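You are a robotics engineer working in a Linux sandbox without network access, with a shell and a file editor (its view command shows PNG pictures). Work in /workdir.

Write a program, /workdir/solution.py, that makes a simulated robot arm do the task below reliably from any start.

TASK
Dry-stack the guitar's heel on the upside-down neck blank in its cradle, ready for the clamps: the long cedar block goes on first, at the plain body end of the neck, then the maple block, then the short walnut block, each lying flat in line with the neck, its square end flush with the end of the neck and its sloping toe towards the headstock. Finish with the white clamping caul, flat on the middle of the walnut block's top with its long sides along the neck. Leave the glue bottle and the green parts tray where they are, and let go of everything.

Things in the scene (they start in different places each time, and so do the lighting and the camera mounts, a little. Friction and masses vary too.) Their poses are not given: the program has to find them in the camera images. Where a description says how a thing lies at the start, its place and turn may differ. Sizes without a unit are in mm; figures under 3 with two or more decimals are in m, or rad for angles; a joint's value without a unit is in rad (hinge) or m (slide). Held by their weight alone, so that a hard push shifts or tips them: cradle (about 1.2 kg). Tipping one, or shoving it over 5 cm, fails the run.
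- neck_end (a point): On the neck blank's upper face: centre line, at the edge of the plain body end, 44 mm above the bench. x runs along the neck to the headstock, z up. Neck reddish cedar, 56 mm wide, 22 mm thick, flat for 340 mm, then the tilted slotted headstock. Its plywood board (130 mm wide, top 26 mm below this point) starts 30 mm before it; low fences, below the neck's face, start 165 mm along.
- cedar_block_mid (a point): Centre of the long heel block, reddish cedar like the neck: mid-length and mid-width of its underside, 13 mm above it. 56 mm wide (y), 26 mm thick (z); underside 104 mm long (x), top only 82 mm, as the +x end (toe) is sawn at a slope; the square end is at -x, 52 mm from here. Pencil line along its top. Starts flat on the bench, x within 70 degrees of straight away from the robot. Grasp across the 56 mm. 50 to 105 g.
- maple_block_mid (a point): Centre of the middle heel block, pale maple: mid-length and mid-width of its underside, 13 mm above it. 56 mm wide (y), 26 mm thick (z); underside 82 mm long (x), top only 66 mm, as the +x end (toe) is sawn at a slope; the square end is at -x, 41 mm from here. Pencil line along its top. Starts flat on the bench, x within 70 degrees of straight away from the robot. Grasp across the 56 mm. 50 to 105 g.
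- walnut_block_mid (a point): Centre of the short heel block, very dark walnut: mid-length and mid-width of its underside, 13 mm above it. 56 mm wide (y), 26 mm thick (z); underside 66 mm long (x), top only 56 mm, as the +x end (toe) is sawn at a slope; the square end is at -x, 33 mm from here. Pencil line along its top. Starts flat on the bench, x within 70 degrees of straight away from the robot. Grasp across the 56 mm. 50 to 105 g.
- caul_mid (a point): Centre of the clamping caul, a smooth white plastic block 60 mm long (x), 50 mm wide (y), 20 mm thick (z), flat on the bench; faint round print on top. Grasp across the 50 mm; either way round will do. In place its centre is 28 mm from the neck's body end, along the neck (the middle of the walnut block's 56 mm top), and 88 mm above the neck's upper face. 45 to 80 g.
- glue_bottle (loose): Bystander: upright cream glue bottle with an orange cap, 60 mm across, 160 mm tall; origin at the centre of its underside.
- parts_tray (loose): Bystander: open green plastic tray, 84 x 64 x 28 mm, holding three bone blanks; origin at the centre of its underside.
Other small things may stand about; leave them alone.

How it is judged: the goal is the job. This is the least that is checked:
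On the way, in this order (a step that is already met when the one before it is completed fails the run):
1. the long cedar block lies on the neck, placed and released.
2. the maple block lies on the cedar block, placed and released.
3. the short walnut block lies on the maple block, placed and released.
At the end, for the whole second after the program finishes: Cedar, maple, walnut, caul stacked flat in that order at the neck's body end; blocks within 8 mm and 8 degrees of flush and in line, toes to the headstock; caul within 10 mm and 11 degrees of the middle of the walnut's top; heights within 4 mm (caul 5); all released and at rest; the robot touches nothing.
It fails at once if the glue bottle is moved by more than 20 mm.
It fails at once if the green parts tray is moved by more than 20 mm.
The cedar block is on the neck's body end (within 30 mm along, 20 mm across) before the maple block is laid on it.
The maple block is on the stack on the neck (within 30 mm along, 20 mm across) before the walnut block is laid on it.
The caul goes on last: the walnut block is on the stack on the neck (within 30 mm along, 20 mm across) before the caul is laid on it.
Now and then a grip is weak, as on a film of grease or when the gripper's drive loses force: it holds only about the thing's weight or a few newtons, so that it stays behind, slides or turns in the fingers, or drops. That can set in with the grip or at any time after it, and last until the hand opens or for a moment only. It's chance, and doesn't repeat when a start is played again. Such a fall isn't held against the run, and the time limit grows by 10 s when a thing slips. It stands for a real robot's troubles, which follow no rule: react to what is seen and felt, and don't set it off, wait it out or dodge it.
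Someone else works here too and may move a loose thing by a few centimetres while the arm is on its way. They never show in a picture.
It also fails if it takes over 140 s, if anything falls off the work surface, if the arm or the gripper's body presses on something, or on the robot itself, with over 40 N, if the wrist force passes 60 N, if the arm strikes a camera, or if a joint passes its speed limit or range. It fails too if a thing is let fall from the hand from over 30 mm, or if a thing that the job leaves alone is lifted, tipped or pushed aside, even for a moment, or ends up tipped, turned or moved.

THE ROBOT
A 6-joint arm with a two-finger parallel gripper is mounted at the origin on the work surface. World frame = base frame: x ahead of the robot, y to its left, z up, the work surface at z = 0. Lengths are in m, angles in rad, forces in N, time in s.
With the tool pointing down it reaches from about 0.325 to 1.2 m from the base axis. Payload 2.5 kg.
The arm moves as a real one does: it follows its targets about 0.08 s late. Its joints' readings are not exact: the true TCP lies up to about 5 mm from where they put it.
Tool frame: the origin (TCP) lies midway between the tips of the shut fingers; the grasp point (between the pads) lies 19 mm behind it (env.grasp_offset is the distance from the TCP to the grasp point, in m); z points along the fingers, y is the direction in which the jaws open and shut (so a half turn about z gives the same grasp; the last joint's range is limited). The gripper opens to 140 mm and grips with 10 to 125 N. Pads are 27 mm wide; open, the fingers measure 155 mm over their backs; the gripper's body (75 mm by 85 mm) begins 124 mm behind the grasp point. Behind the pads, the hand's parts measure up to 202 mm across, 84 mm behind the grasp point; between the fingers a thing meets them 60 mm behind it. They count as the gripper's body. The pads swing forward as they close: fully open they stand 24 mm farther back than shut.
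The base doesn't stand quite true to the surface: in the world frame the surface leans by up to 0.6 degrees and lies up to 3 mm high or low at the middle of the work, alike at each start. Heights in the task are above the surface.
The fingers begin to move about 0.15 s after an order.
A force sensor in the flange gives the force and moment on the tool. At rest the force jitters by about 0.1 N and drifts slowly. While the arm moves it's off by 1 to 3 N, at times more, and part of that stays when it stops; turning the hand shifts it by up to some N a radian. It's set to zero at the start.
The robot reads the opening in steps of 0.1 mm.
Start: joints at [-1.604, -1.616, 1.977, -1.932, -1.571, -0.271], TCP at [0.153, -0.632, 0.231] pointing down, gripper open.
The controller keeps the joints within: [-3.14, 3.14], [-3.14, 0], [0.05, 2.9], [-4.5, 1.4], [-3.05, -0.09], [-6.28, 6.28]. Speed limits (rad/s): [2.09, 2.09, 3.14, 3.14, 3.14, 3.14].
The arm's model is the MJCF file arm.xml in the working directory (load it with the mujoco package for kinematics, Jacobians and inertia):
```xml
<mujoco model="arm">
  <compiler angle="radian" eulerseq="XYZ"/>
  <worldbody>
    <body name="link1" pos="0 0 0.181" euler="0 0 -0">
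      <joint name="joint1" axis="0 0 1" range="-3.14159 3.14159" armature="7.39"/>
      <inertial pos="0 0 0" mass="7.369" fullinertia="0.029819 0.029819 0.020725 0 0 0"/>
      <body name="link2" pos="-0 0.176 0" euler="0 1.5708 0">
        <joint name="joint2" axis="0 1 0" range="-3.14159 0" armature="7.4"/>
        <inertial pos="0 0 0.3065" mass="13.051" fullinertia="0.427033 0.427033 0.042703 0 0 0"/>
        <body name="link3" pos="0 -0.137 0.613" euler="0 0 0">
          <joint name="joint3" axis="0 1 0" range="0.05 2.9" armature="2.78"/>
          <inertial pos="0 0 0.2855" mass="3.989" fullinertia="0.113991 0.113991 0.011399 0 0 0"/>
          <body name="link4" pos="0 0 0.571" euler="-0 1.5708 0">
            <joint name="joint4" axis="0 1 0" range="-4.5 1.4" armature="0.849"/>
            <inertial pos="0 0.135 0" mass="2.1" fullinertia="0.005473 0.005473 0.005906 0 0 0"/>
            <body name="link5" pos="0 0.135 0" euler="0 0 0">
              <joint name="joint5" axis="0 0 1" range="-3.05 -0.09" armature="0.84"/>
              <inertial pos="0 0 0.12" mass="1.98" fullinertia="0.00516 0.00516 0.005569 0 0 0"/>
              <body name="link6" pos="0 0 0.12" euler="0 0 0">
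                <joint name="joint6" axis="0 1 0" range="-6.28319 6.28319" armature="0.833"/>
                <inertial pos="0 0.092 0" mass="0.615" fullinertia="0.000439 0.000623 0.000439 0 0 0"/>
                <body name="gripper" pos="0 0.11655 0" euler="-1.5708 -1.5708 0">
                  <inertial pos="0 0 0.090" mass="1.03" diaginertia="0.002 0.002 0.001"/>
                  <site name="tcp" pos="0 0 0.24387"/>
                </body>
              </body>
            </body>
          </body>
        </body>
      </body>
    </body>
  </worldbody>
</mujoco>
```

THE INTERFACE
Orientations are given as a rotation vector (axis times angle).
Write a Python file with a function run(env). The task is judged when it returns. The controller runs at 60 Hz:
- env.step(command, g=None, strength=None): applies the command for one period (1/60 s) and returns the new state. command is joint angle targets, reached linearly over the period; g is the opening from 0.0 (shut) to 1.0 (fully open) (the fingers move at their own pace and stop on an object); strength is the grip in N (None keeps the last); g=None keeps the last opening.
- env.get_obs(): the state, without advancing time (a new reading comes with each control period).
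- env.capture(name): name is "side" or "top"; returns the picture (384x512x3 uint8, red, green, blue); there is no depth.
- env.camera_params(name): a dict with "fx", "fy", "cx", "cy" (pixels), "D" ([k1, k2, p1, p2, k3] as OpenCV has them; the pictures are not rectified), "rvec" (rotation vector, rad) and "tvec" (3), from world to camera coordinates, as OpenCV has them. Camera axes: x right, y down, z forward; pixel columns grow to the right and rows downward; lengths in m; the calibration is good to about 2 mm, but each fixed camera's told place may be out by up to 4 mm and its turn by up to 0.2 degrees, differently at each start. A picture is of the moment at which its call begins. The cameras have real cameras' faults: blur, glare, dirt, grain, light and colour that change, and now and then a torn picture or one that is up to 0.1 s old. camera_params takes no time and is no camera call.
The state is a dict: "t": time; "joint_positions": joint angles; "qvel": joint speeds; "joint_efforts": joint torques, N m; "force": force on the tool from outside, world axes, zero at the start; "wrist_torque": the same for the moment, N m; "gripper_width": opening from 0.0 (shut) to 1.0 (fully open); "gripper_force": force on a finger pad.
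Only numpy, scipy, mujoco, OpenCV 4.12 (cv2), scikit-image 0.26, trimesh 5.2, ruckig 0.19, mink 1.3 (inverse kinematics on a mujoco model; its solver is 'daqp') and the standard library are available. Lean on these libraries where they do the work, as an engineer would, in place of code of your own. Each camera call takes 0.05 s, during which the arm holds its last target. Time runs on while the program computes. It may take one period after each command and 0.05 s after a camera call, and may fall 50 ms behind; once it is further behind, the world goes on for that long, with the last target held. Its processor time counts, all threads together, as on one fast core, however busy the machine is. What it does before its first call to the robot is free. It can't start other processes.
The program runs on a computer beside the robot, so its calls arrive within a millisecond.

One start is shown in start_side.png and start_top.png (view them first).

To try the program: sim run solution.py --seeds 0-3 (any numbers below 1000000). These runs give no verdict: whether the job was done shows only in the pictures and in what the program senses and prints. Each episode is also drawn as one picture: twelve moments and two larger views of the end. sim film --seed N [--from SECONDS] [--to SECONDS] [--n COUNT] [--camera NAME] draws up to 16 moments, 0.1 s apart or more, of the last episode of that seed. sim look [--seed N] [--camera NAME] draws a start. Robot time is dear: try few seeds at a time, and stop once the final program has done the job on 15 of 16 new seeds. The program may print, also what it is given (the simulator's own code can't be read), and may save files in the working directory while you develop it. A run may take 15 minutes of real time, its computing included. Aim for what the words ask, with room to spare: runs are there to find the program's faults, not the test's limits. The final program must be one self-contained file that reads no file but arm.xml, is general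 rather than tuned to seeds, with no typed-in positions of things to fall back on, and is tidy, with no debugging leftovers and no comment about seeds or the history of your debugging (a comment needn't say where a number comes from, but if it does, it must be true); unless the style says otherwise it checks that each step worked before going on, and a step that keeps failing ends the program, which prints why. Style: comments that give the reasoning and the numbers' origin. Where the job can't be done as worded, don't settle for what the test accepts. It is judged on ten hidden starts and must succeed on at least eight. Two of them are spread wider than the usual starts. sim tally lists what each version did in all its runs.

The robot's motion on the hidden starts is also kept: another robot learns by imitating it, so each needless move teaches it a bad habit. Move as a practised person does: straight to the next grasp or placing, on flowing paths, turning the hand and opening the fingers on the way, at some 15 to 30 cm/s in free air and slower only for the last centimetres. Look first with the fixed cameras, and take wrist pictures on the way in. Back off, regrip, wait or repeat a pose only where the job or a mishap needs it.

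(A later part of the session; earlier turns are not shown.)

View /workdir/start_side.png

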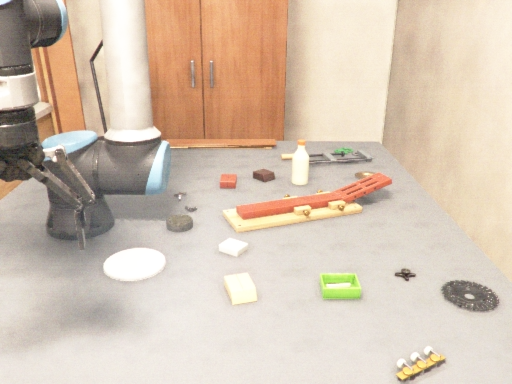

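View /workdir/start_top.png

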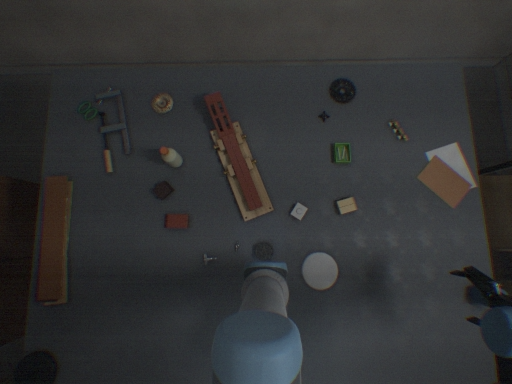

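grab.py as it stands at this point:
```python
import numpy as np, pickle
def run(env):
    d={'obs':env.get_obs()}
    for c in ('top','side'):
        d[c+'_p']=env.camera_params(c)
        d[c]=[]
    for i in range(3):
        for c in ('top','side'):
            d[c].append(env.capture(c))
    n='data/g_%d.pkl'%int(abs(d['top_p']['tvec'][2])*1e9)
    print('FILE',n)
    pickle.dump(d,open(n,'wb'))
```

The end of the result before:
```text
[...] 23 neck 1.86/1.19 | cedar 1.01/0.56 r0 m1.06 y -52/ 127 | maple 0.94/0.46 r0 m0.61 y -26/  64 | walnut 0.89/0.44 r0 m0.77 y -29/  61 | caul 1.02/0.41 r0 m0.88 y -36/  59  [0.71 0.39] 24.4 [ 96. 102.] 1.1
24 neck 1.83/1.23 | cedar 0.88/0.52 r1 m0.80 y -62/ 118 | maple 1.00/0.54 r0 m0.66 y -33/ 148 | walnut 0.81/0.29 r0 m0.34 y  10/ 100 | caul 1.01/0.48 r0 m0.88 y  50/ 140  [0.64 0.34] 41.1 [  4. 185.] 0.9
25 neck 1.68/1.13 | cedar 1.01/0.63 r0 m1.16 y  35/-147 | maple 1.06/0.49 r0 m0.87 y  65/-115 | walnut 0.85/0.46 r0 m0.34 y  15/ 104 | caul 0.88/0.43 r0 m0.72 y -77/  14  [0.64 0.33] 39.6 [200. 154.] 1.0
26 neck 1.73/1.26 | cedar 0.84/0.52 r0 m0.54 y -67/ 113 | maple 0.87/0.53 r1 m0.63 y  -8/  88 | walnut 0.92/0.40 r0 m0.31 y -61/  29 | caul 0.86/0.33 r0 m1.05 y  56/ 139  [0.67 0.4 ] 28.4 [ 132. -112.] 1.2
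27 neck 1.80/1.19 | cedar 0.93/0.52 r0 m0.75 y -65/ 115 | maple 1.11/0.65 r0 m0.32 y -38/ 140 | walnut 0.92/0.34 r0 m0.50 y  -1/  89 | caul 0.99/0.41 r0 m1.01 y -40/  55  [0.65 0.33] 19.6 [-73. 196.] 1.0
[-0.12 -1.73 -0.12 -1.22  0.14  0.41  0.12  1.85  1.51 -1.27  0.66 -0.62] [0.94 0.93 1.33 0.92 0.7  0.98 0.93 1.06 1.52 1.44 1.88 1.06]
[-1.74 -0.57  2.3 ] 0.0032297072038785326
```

```bash
cd /workdir; cat > mot.py <<'E'
from collections import deque
import mujoco
DT = 1 / 60
DOWN = np.diag([1.0, -1.0, -1.0])
MODEL = mujoco.MjModel.from_xml_path("arm.xml")


class Arm:
    def __init__(self, env):
        self.env, self.data = env, mujoco.MjData(MODEL)
        self.obs = env.get_obs()
        self.q = np.array(self.obs["joint_positions"])
        self.lead = np.zeros(6)
        self.opening, self.strength = 0.14, 40
        self.forces = deque([np.zeros(3)] * 24, 24)
        self.halt()

    def kinematics(self, q):
        self.data.qpos[:] = q
        mujoco.mj_kinematics(MODEL, self.data)
        return frame(self.data.site_xmat[0].reshape(3, 3) @ DOWN, self.data.site_xpos[0])

    def hand(self):
        return self.kinematics(self.obs["joint_positions"])

    def coordinates(self, pose):
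        return np.r_[pose[:3, 3], Rotation.from_matrix(pose[:3, :3]).as_euler("ZYX")]

    def halt(self):
        self.lead = self.coordinates(self.hand())
        self.route = deque()
        self.trail = np.tile(self.lead, (len(SMOOTH), 1))

    def go(self, *legs):
        self.route = deque((self.coordinates(p), v) for p, v in legs)

    def advance(self):
        left = DT
        while self.route and left > 0:
            goal, speed = self.route[0]
            d = goal - self.lead
            need = max(np.linalg.norm(d[:3]) / speed, np.abs(d[3:]).max() / 1.3, 1e-9)
            self.lead = self.lead + d * min(1, left / need)
            if need <= left:
                self.route.popleft()
            left -= need
        self.trail = np.vstack([self.trail[1:], self.lead])

    def moving(self):
        return bool(self.route) or np.abs(SMOOTH @ self.trail - self.lead).max() > 1e-4

    def tick(self, periods=1):
        for _ in range(periods):
            self.advance()
        c = SMOOTH @ self.trail
        rot = Rotation.from_euler("ZYX", c[3:]).as_matrix()
        jac = np.zeros((6, 6))
        for _ in range(2):
            now = self.kinematics(self.q)
            mujoco.mj_comPos(MODEL, self.data)
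            mujoco.mj_jacSite(MODEL, self.data, jac[:3], jac[3:], 0)
            err = np.r_[c[:3] - now[:3, 3], Rotation.from_matrix(rot @ now[:3, :3].T).as_rotvec()]
            self.q = self.q + np.linalg.solve(jac, err)
        self.obs = self.env.step(self.q, self.opening / 0.14, self.strength)
        self.forces.append(np.array(self.obs["force"]))


SMOOTH = np.convolve(np.ones(16), np.ones(8)) / 128
E
cat > base.py <<'E'
def run(env):
    cams=[Camera(c,env.camera_params(c)) for c in ('top','side')]
    ims=[[env.capture(c.name) for c in cams] for _ in range(3)]
    views=[View(c,np.median([i[k] for i in ims],0)) for k,c in enumerate(cams)]
    (neck,),_=bundle(views,[(NECK,find_neck(views)[0][1])])
    bodies=[(NECK,neck)]
    for n in PARTS: bodies.append((PARTS[n],find_part(views,n,neck,[b[1] for b in bodies[1:]])[0][0][1]))
    for v in views: v.camera=Camera(v.camera.name,env.camera_params(v.camera.name))
    poses,tot=bundle(views,bodies);neck=poses[0]
    note('poses',poses);note('cams',[(v.camera.eye,v.camera.rot) for v in views])
    arm=Arm(env);print(arm.lead,arm.obs['t'])
    def snap(tag):
        note('tag',tag);env.capture('top');env.capture('side')
    def drive(guard=False,every=0):
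        i=0
        while arm.moving():
            arm.tick();i+=1
            if every and i%every==0:
                arm.tick(2);env.capture('top' if i//every%2 else 'side');arm.tick(3)
            if guard and arm.forces[-1][2]-np.median([f[2] for f in arm.forces])>4:
                arm.halt();return True
    up=lambda p,h: nudged(p,np.array([0,0,h,0,0,0.]))
    z=0.044
    for (n,s),p in zip(PARTS.items(),poses[1:]):
        G=frame(np.eye(3),[-0.003,0,0.005])
        if abs(yaw_of(arm.hand()))>np.pi/2 and 0: G=G@frame(turn(np.pi*UP),[0,0,0])
        g=p@G;t=neck@frame(np.eye(3),[0.028 if n=='caul' else -s.back,0,z])@G;z+=s.height
        arm.opening=s.width+0.026
        h=arm.hand()
        arm.go((up(h,0.045),.15),(up(g,0.07),.28));drive(every=20);snap('above '+n)
        arm.go((g,.05));print(n,'bump',drive(True));snap('open '+n)
        arm.opening=0
        for _ in range(40):arm.tick()
        snap('shut '+n);print(arm.obs['gripper_width']*140,arm.obs['gripper_force'])
        arm.go((up(g,0.06),.2),(up(t,0.04),.25),(up(t,0.02),.1));drive(every=20)
        for _ in range(8):arm.tick()
        snap('over '+n)
        arm.go((up(t,-0.012),.02));c=drive(True);print('contact',c,(arm.hand()[2,3]-t[2,3])*1000)
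        for _ in range(8):arm.tick()
        snap('down '+n);arm.opening=s.width+0.026
        for _ in range(30):arm.tick()
        snap('free '+n)
    arm.go((up(arm.hand(),0.05),.15));drive()
    for i,p in enumerate(poses[1:]):
        arm.opening=0
        arm.go((up(p,0.2),.28),(up(p,0.015),.25));drive();snap('end')
        arm.go((up(p,-0.015),.012));c=drive(True);print('bench',c,arm.hand()[:3,3]*1000)
        arm.go((up(p,0.2),.28));drive()
E
cat > wrap.py <<'E'

import pickle as _pk, time as _tm
_run=run;_L={'steps':[],'pics':[],'notes':[]};_E=[None]
def note(k,v): _L['notes'].append((_E[0].get_obs()['t'],k,v))
class _Env:
    def __init__(s,e): s.e=e;s.grasp_offset=e.grasp_offset;s.camera_params=e.camera_params;s.get_obs=e.get_obs
    def step(s,q,g=None,strength=None):
        o=s.e.step(q,g,strength);_L['steps'].append((np.array(q),g,o));return o
    def capture(s,n):
        o=s.e.get_obs();im=s.e.capture(n);_L['pics'].append((n,o,im));return im
def run(env):
    _E[0]=env
    for k in ('steps','pics','notes'): _L[k]=[]
    np.set_printoptions(precision=3,suppress=True,linewidth=200)
    for c in ('top','side'): _L[c+'_p']=env.camera_params(c)
    try: _run(_Env(env))
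    finally:
        print('T',round(env.get_obs()['t'],1))
        _L['end']={c:[env.capture(c) for _ in range(3)] for c in ('top','side')}
        n='data/g_%d.pkl'%int(abs(_L['top_p']['tvec'][2])*1e9);print('FILE',n);_pk.dump(_L,open(n,'wb'))
E
cat > go.sh <<'E'
#!/bin/bash
sim run $1 --seeds $2 | awk '/^seed/{s=$2; sub(":","",s)} /FILE/{system("mv "$2" data/r"s".pkl");next} /printed:/{next} {sub(/\(forces smoothed.*limit\)/,"");print}'
E
chmod +x go.sh; cat vis.py mot.py > k.py; python - <<'E'
from k import *
class E:
    def get_obs(s): return {'joint_positions':np.array([-1.604, -1.616, 1.977, -1.932, -1.571, -0.271])}
print(Arm(E()).lead)
E
```

```text
[ 1.53029334e-01 -6.31996314e-01  2.31292643e-01 -1.33299633e+00
 -1.34638363e-04 -2.52469298e-04]
```

```bash
cd /workdir; cat vis.py mot.py base.py wrap.py > dev.py; time ./go.sh dev.py 0-3; ls pics
```

```text
seed 0: stopped at 55.17 s: the force at the wrist passed 60 N (55.17 s, 0.61 s of it while the program computed)
  peaks : {'wrist_N': 68.75, 'joint_speed': 0.53}
    [ 0.153 -0.632  0.231 -1.333  0.    -0.   ] 0.9083
    cedar bump None
    54.05999999999999 40.776548981666565
    contact True 1.7361719935141893
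    maple bump None
    53.95799999999999 41.27831697463989
    contact True 2.386836937193895
    walnut bump None
    61.913999999999994 5.675653594080359
    contact True -7.19475805170551
    caul bump None
    47.837999999999994 40.325111746788025
    contact None -11.58957747615011
    bench True [ 438.846 -247.798   -3.329]
    bench True [ 483.222 -509.19    -4.125]
seed 1: stopped at 63.81 s: the program stopped with an error, or used up its computing time (63.81 s, 0.56 s of it while the program computed)
  peaks : {'wrist_N': 16.38, 'joint_speed': 0.59}
    Traceback (most recent call last):
      File "/workdir/dev.py", line 521, in run
    OSError: [Errno 27] File too large
    [ 0.153 -0.632  0.231 -1.333  0.    -0.   ] 0.8583
    cedar bump None
    54.05999999999999 40.58899641036987
    contact True 1.0540939962937133
    maple bump None
    54.05999999999999 40.87670087814331
    contact True 2.3972361905782584
    walnut bump None
    54.16199999999999 41.030529141426086
    contact True -0.28427662517131747
    caul bump None
    47.736 40.58015584945679
    contact True 2.3837157857831137
    bench True [427.031 134.957  -1.933]
    bench True [ 498.404 -319.339   -3.323]
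    bench True [574.247 335.918  -0.701]
    bench True [ 557.367 -426.989   -3.487]
    T 63.5
seed 2: stopped at 62.00 s: the force at the wrist passed 60 N (62.0 s, 0.71 s of it while the program computed)
  peaks : {'wrist_N': 61.64, 'joint_speed': 0.65}; upsets: ['cradle was moved 19 mm at 4.0 s']
    [ 0.153 -0.632  0.231 -1.333  0.    -0.   ] 1.0083
    cedar bump None
    54.16199999999999 41.0934841632843
    contact True -1.2150054809472524
    maple bump None
    54.05999999999999 40.879948139190674
    contact True 7.163725538524915
    walnut bump None
    53.95799999999999 41.03095293045044
    contact True 2.724750239859977
    caul bump None
    49.87799999999999 2.7595549821853638
    contact True -6.903315357098899
    bench True [578.27  415.558  -0.336]
    bench True [ 529.832 -268.087   -2.932]
    bench True [ 462.83  -516.363   -4.315]
seed 3: ran (64.73 s, 0.53 s of it while the program computed)
  peaks : {'wrist_N': 18.49, 'joint_speed': 0.41}; upsets: ['cradle was moved 25 mm at 3.3 s']
    [ 0.153 -0.632  0.231 -1.333  0.     0.   ] 0.8333
    cedar bump None
    54.05999999999999 40.80825090408325
    contact True -7.086156851809973
    maple bump None
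    54.16199999999999 40.50465166568756
    contact True 0.4256074790012082
    walnut bump None
    54.05999999999999 40.49493134021759
    contact True 2.399460383875576
    caul bump None
    47.837999999999994 40.59894382953644
    contact True -1.2510069407015711
    bench True [ 490.686 -165.308   -2.726]
    bench True [342.023 289.299  -1.931]
    bench True [ 463.512 -394.322   -3.733]
    bench True [599.552 388.091  -0.337]
    T 63.1
seed 0 drawn, picture: /workdir/pics/film_32_0.png
seed 1 drawn, picture: /workdir/pics/film_32_1.png
seed 2 drawn, picture: /workdir/pics/film_32_2.png
seed 3 drawn, picture: /workdir/pics/film_32_3.png
4 run
film_32_0.png
film_32_1.png
film_32_2.png
film_32_3.png
look_1.png
mv: missing destination file operand after 'data/r1.pkl'
Try 'mv --help' for more information.

real	2m6.525s
user	0m0.047s
sys	0m0.041s
```

View /workdir/pics/film_32_0.png

View /workdir/pics/film_32_3.png

```bash
cd /workdir; ls -la data | grep -v ' s[0-9]'
```

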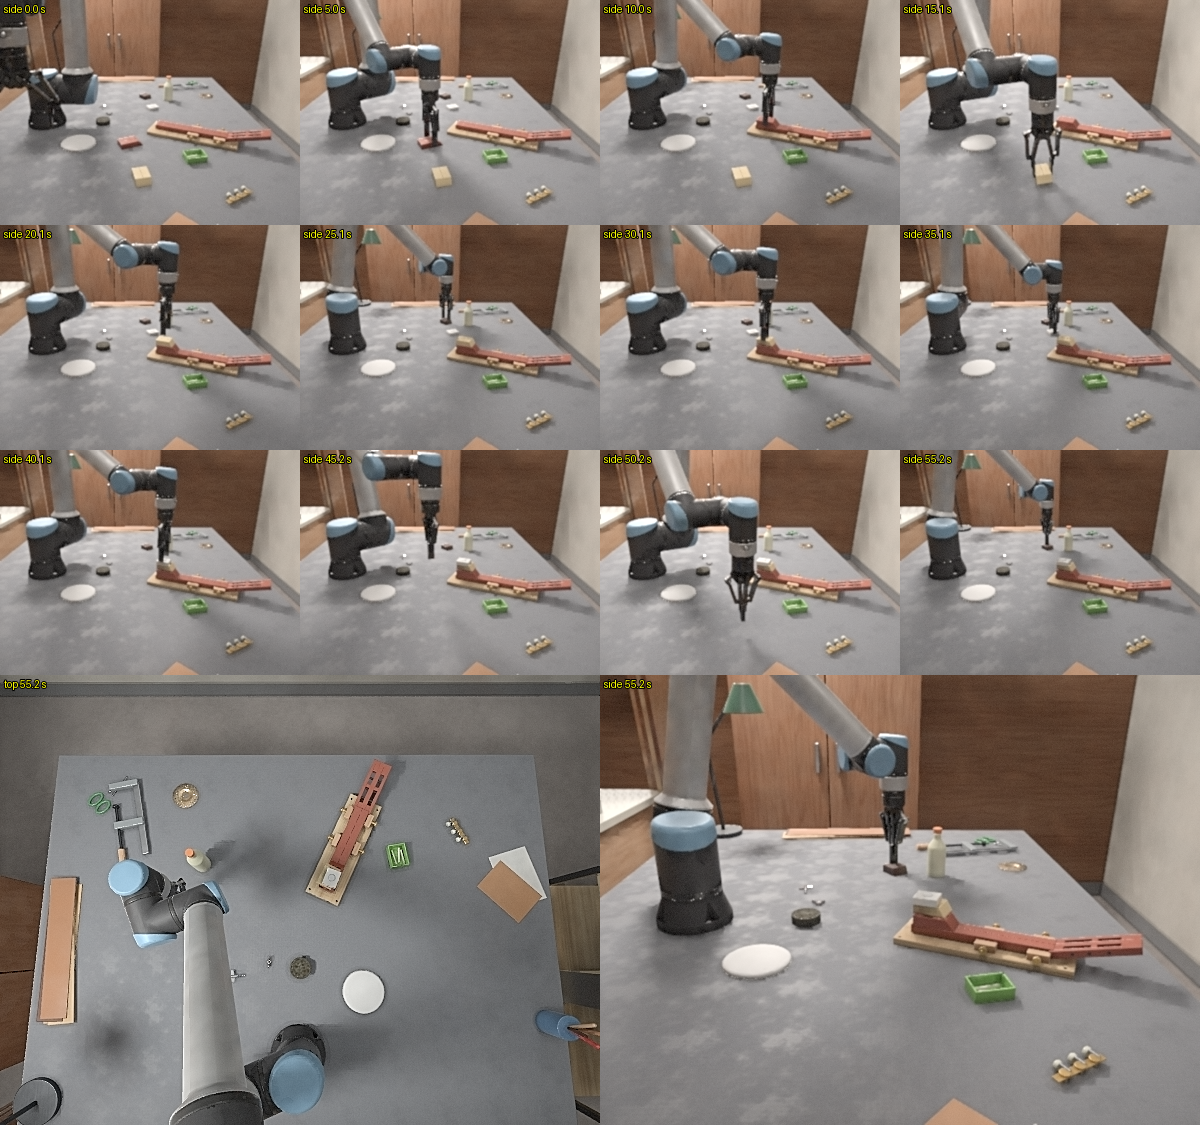

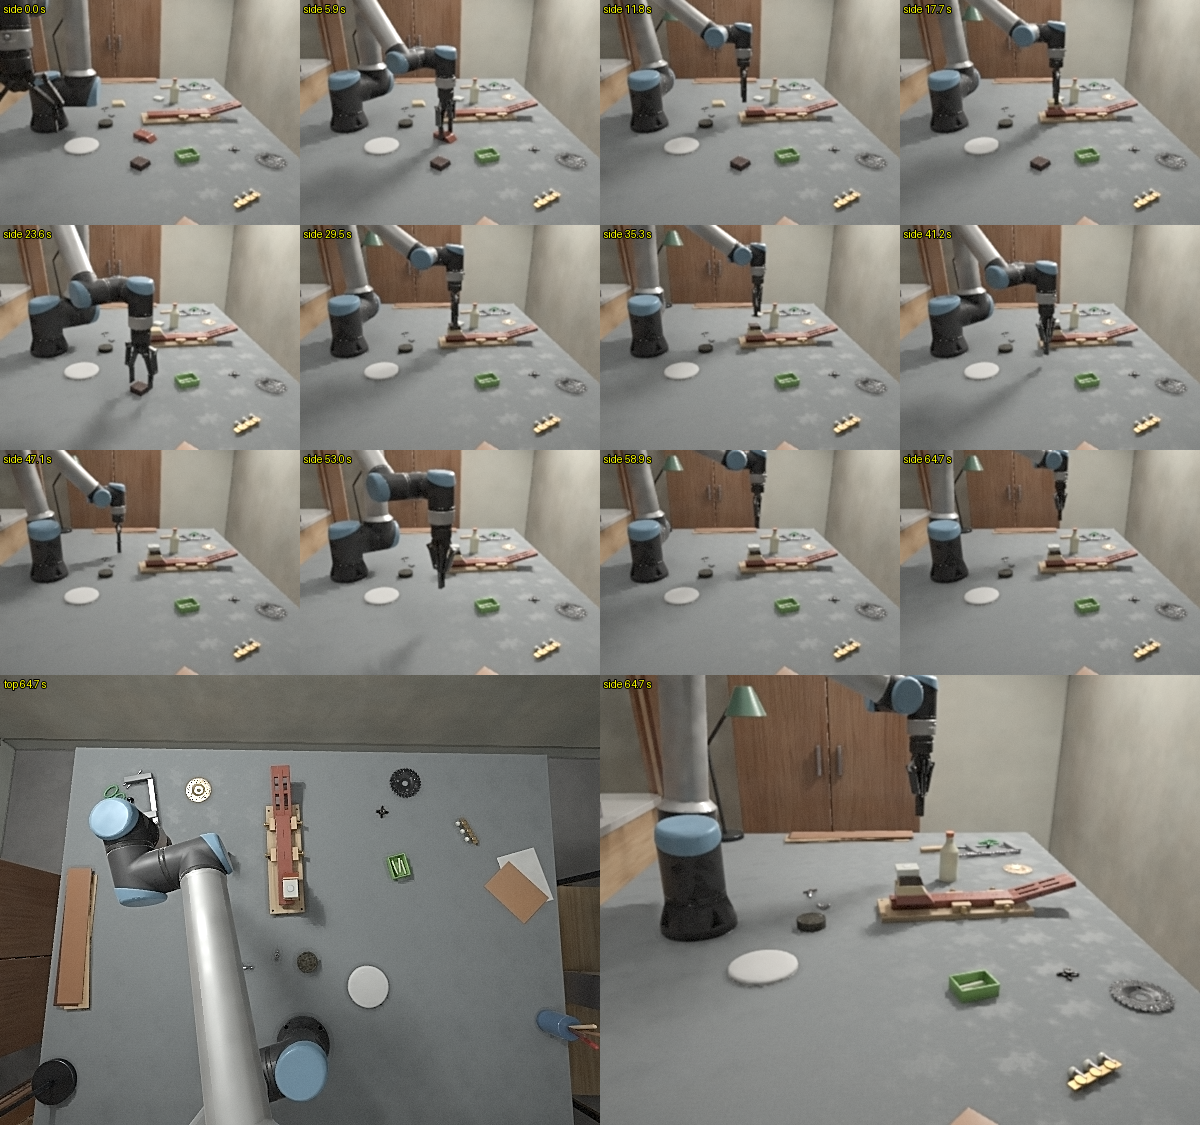

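```text
total 240148
drwxr-xr-x 2 agent agent     4096 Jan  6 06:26 .
drwxr-xr-x 4 agent agent     4096 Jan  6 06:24 ..
-rw-r--r-- 1 agent agent    29634 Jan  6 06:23 poses.pkl
-rw-r--r-- 1 agent agent 67108864 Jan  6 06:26 r1.pkl
-rw-r--r-- 1 agent agent 65399004 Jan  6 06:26 r3.pkl
```

```bash
cd /workdir; rm data/r1.pkl; cat > a1.py <<'E'
import pickle
from k import *
np.set_printoptions(precision=2,suppress=True,linewidth=200)
B=np.array([[438.8,-247.8,-3.33],[483.2,-509.2,-4.125],[427,135,-1.93],[498.4,-319.3,-3.32],[574.2,335.9,-.7],[557.4,-427,-3.49],[578.3,415.6,-.34],[529.8,-268,-2.93],[462.8,-516.4,-4.3],[490.7,-165.3,-2.73],[342,289.3,-1.93],[463.5,-394.3,-3.73],[599.6,388,-.34]])/1000
A=np.c_[np.ones(len(B)),B[:,:2]];c=np.linalg.lstsq(A,B[:,2])[0];print(c*1000,(A@c-B[:,2])*1000)
L=pickle.load(open('data/r3.pkl','rb'))
class E:
    def get_obs(s): return L['steps'][0][2]
arm=Arm(E())
tags=[(t,v) for t,k,v in L['notes'] if k=='tag'];print(tags)
def show(a,b,st=1):
    for q,g,o in L['steps'][::st]:
        if a<o['t']<b: print(round(o['t'],3),arm.kinematics(q)[:3,3]*1000,arm.kinematics(o['joint_positions'])[:3,3]*1000,o['qvel'][0].round(2),o['force'],round(g,2),round(o['gripper_width']*140,1),round(o['gripper_force'],1))
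    print()
T={v:t for t,v in tags}
show(2,2.45);show(T['open maple'],T['shut maple']+1.5,4);show(T['down maple']-.45,T['free maple'],2)
ims=[]
for t,v in tags:
    if v.split()[0] in('above','over'):
        i=next(i for i,p in enumerate(L['pics']) if p[1]['t']>=t-1e-6 and p[0]=='top')
        ims.append(np.hstack([L['pics'][i][2][90:290,130:420],L['pics'][i+1][2][120:320,170:350]]))
cv2.imwrite('v.png',cv2.resize(np.vstack([np.hstack(ims[i:i+2]) for i in range(0,8,2)]),None,fx=2,fy=2,interpolation=cv2.INTER_CUBIC)[...,::-1])
E
python a1.py
```

View /workdir/v.png

```text
[-4.45  4.54  3.59] [-0.02  0.04 -0.1  -0.01  0.06  0.04  0.01 -0.08  0.1  -0.09  0.07 -0.03  0.  ]
[(3.75, 'above cedar'), (5.5667, 'open cedar'), (6.3333, 'shut cedar'), (8.3167, 'over cedar'), (10.1667, 'down cedar'), (10.7667, 'free cedar'), (12.6667, 'above maple'), (14.4833, 'open maple'), (15.25, 'shut maple'), (17.6, 'over maple'), (19.0667, 'down maple'), (19.6667, 'free maple'), (22.0667, 'above walnut'), (23.8833, 'open walnut'), (24.65, 'shut walnut'), (27.5667, 'over walnut'), (28.9333, 'down walnut'), (29.5333, 'free walnut'), (31.5333, 'above caul'), (33.35, 'open caul'), (34.1167, 'shut caul'), (36.6167, 'over caul'), (38.1667, 'down caul'), (38.7667, 'free caul'), (41.4167, 'end'), (47.1167, 'end'), (53.5167, 'end'), (60.4333, 'end')]
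2.017 [ 263.38 -477.68  210.03] [ 249.85 -496.73  218.23] 0.35 [-0.92  1.24  0.66] 0.59 82.0 0.0
2.083 [ 271.07 -466.93  205.41] [ 259.91 -482.42  212.03] 0.23 [ 2.05  5.4  -2.  ] 0.59 82.0 0.0
2.1 [ 273.64 -463.35  203.87] [ 261.65 -479.79  210.87] 0.27 [-6.85 -4.54  0.41] 0.59 82.0 0.0
2.117 [ 276.2  -459.77  202.34] [ 263.92 -476.95  209.68] 0.38 [-5.31 -6.4   2.51] 0.59 82.0 0.0
2.133 [ 278.77 -456.19  200.8 ] [ 266.67 -473.41  208.24] 0.41 [-1.05 -2.    1.92] 0.59 82.0 0.0
2.15 [ 281.33 -452.6   199.26] [ 269.54 -469.53  206.61] 0.42 [-1.3  -0.31  1.19] 0.59 82.0 0.0
2.167 [ 283.9  -449.02  197.72] [ 272.37 -465.55  204.88] 0.41 [-0.92  0.82 -0.68] 0.59 82.0 0.0
2.183 [ 286.46 -445.44  196.18] [ 275.12 -461.61  203.17] 0.41 [-0.22  0.26 -1.3 ] 0.59 82.0 0.0
2.2 [ 289.03 -441.86  194.64] [ 277.82 -457.77  201.5 ] 0.41 [-0.2   0.94 -0.87] 0.59 82.0 0.0
2.217 [ 291.59 -438.27  193.1 ] [ 280.47 -453.99  199.85] 0.4 [-0.13  0.16  0.11] 0.59 82.0 0.0
2.233 [ 294.15 -434.69  191.56] [ 283.09 -450.29  198.25] 0.4 [ 0.21 -0.67  0.27] 0.59 82.0 0.0
2.25 [ 296.72 -431.11  190.02] [ 285.69 -446.65  196.69] 0.4 [0.57 0.18 0.2 ] 0.59 82.0 0.0
2.267 [ 299.28 -427.53  188.48] [ 288.28 -443.02  195.12] 0.41 [ 1.22  0.23 -0.38] 0.59 82.0 0.0
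2.283 [ 301.85 -423.95  186.95] [ 290.86 -439.42  193.59] 0.41 [ 0.85  0.16 -0.11] 0.59 82.0 0.0
2.3 [ 304.41 -420.36  185.41] [ 293.44 -435.84  192.06] 0.41 [ 1.28 -0.66 -0.44] 0.59 82.0 0.0
2.317 [ 306.98 -416.78  183.87] [ 296.01 -432.25  190.51] 0.41 [ 0.91 -0.82 -0.88] 0.59 82.0 0.0
2.333 [ 309.54 -413.2   182.33] [ 298.58 -428.67  188.98] 0.42 [ 0.48  0.92 -0.43] 0.59 82.0 0.0
2.35 [ 312.1  -409.62  180.79] [ 301.14 -425.09  187.44] 0.42 [ 0.25  1.1  -0.39] 0.59 82.0 0.0
2.367 [ 314.67 -406.03  179.25] [ 303.7  -421.51  185.9 ] 0.43 [ 0.35  1.01 -0.08] 0.59 82.0 0.0
2.383 [ 317.23 -402.45  177.71] [ 306.27 -417.93  184.36] 0.43 [-1.37  0.74  1.29] 0.59 82.0 0.0
2.4 [ 319.8  -398.87  176.17] [ 308.83 -414.35  182.82] 0.43 [-0.61 -0.97  2.02] 0.59 82.0 0.0
2.417 [ 322.36 -395.29  174.63] [ 311.4  -410.76  181.28] 0.44 [-1.1  -1.    2.22] 0.59 82.0 0.0
2.433 [ 327.49 -388.12  171.56] [ 313.96 -407.18  179.74] 0.44 [-0.55 -0.95  1.63] 0.59 82.0 0.0

14.6 [339.02 289.13   5.03] [338.95 289.1    5.02] -0.0 [-2.05  0.05 -0.44] 0.0 82.0 0.0
14.667 [339.02 289.13   5.  ] [338.99 289.12   5.  ] -0.0 [-1.79  0.22 -0.44] 0.0 82.0 0.0
14.733 [339.02 289.13   5.  ] [339.   289.13   4.99] -0.0 [-2.01  0.24 -0.29] 0.0 82.0 0.0
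14.8 [339.02 289.13   5.  ] [339.02 289.13   5.  ] 0.0 [-1.9   0.14 -0.53] 0.0 67.9 0.0
14.867 [339.02 289.13   5.  ] [339.23 289.22   5.16] -0.0 [1.62 2.04 6.51] 0.0 54.1 40.2
14.933 [339.02 289.13   5.  ] [339.43 289.27   5.29] -0.0 [-1.59  0.51  3.96] 0.0 54.2 40.5
15.0 [339.02 289.13   5.  ] [339.43 289.27   5.29] -0.0 [-1.74  0.62  3.9 ] 0.0 54.2 40.5
15.067 [339.02 289.13   5.  ] [339.43 289.27   5.29] -0.0 [-1.68  0.53  3.76] 0.0 54.2 40.5
15.133 [339.02 289.13   5.  ] [339.42 289.27   5.28] 0.0 [-1.71  0.7   3.81] 0.0 54.2 40.5
15.2 [339.02 289.13   5.  ] [339.43 289.27   5.29] 0.0 [-1.57  0.42  3.75] 0.0 54.2 40.5
15.367 [339.02 289.13   5.03] [339.43 289.27   5.29] 0.0 [-1.64  0.47  4.02] 0.0 54.2 40.5
15.433 [339.02 289.13   5.91] [339.37 289.25   5.34] 0.0 [-1.37  0.24 -0.09] 0.0 54.1 40.2
15.5 [339.02 289.13   9.27] [338.93 289.09   6.04] -0.0 [-1.23  0.31 -2.14] 0.0 54.1 40.1
15.567 [339.02 289.13  15.94] [338.69 289.     9.13] 0.0 [-1.31 -0.45 -2.66] 0.0 54.1 40.1
15.633 [339.02 289.13  25.91] [338.61 288.97  15.44] 0.0 [-0.12 -0.11 -1.94] 0.0 54.1 40.1
15.7 [339.45 288.65  41.25] [338.64 288.95  25.03] -0.0 [ 0.3  -0.74 -2.66] 0.0 54.1 40.1
15.817 [343.65 283.95  57.14] [339.98 287.73  44.43] -0.11 [-3.97  0.89 -2.66] 0.0 54.1 40.1
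15.883 [349.82 277.05  64.44] [343.65 284.02  55.74] -0.23 [-2.31  0.72 -0.35] 0.0 54.1 40.1
15.95 [358.65 267.17  69.14] [349.82 277.43  63.72] -0.36 [-1.96  1.25 -0.14] 0.0 54.1 40.1
16.017 [369.19 255.37  72.16] [358.34 267.91  68.78] -0.46 [-2.87 -0.56 -1.27] 0.0 54.1 40.1
16.083 [380.15 243.1   74.77] [368.54 256.42  72.03] -0.51 [-2.75  0.82 -3.28] 0.0 54.1 40.1
16.2 [399.35 221.62  79.33] [386.77 236.17  76.48] -0.38 [-5.01  7.2  -0.54] 0.0 54.1 40.1
16.267 [410.32 209.34  81.93] [397.7  223.39  78.84] -0.52 [-0.63 -0.21 -0.01] 0.0 54.1 40.1
16.333 [421.29 197.07  84.54] [409.39 210.5   81.69] -0.47 [-0.79 -0.82 -1.05] 0.0 54.1 40.1
16.4 [432.26 184.79  87.14] [420.45 198.1   84.32] -0.45 [-3.2  -0.73 -0.97] 0.0 54.1 40.1
16.467 [443.23 172.52  89.75] [431.41 185.81  86.91] -0.43 [-1.78 -0.19 -1.92] 0.0 54.1 40.1
16.533 [456.94 157.17  93.  ] [442.38 173.54  89.52] -0.42 [-1.73 -0.21 -1.45] 0.0 54.1 40.1
16.65 [473.39 138.76  96.91] [460.21 153.45  93.7 ] -0.43 [-3.46 -0.12 -1.62] 0.0 54.1 40.1
16.717 [484.36 126.49  99.52] [472.22 140.13  96.59] -0.39 [-0.81 -1.51  0.32] 0.0 54.1 40.1

18.65 [549.56  53.53  79.67] [549.5   53.54  81.05] 0.0 [-1.27  0.31 -1.01] 0.0 54.1 40.1
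18.683 [549.56  53.53  79.  ] [549.51  53.54  80.39] -0.0 [-1.57  0.42 -1.23] 0.0 54.1 40.1
18.717 [549.56  53.53  78.33] [549.51  53.54  79.73] 0.0 [-1.67  0.22 -1.02] 0.0 54.1 40.1
18.75 [549.56  53.53  77.67] [549.5   53.54  79.05] -0.0 [-1.62  0.11 -1.29] 0.0 54.1 40.1
18.783 [549.56  53.53  77.  ] [549.51  53.54  78.39] 0.0 [-1.44  0.04 -1.18] 0.0 54.1 40.1
18.817 [549.56  53.53  76.33] [549.5   53.55  77.71] -0.0 [-1.25  0.01 -1.15] 0.0 54.1 40.1
18.85 [549.56  53.53  75.67] [549.5   53.55  77.05] 0.0 [-1.58 -0.02 -0.89] 0.0 54.1 40.1
18.883 [549.56  53.53  75.  ] [549.5   53.54  76.38] 0.0 [-1.27  0.3  -1.16] 0.0 54.1 40.1
18.917 [549.56  53.53  74.33] [549.5   53.54  75.71] -0.0 [-1.27 -0.12 -0.47] 0.0 54.1 40.1
18.95 [549.55  53.55  75.43] [549.87  53.5   75.39] -0.0 [-4.08  0.67 20.16] 0.0 54.2 41.9
18.983 [549.55  53.55  75.43] [550.35  53.41  75.55] 0.0 [-2.41  0.17  9.66] 0.0 54.2 41.0
19.017 [549.55  53.55  75.43] [550.19  53.43  75.66] -0.0 [-1.15 -0.11  1.86] 0.0 54.1 40.3
19.05 [549.55  53.55  75.43] [549.96  53.46  75.65] 0.0 [-1.07 -0.19  1.62] 0.0 54.1 40.3
19.183 [549.55  53.55  75.43] [549.81  53.49  75.65] 0.0 [-1.   -0.39  2.02] 0.59 54.1 40.3
19.217 [549.55  53.55  75.43] [549.8   53.5   75.64] 0.0 [-1.04 -0.17  1.9 ] 0.59 54.1 40.3
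19.25 [549.55  53.55  75.43] [549.8   53.5   75.64] -0.0 [-0.78 -0.32  1.97] 0.59 54.1 40.3
19.283 [549.55  53.55  75.43] [549.8   53.49  75.64] 0.0 [-0.91 -0.31  1.92] 0.59 54.1 40.3
19.317 [549.55  53.55  75.43] [549.8   53.49  75.63] -0.0 [-0.87 -0.36  2.16] 0.59 54.1 40.3
19.35 [549.55  53.55  75.43] [549.7   53.51  75.56] 0.0 [-1.71 -0.25 -0.1 ] 0.59 60.1 0.0
19.383 [549.55  53.55  75.43] [549.61  53.53  75.49] 0.0 [-1.52 -0.35 -0.15] 0.59 68.1 0.0
19.417 [549.55  53.55  75.43] [549.57  53.55  75.45] -0.0 [-1.42 -0.41  0.02] 0.59 76.5 0.0
19.45 [549.55  53.55  75.43] [549.57  53.54  75.44] -0.0 [-1.47 -0.34 -0.08] 0.59 81.4 0.0
19.483 [549.55  53.55  75.43] [549.56  53.55  75.44] -0.0 [-1.43 -0.27 -0.24] 0.59 81.9 0.0
19.517 [549.55  53.55  75.43] [549.55  53.54  75.43] -0.0 [-1.42 -0.25 -0.15] 0.59 82.0 0.0
19.55 [549.55  53.55  75.43] [549.55  53.55  75.42] -0.0 [-1.34 -0.24 -0.31] 0.59 82.0 0.0
19.583 [549.55  53.55  75.43] [549.55  53.54  75.43] -0.0 [-1.47 -0.17 -0.34] 0.59 82.0 0.0
19.617 [549.55  53.55  75.43] [549.55  53.55  75.43] 0.0 [-1.49 -0.14 -0.13] 0.59 82.0 0.0
19.65 [549.55  53.55  75.43] [549.55  53.55  75.43] -0.0 [-1.28 -0.25 -0.08] 0.59 82.0 0.0
```

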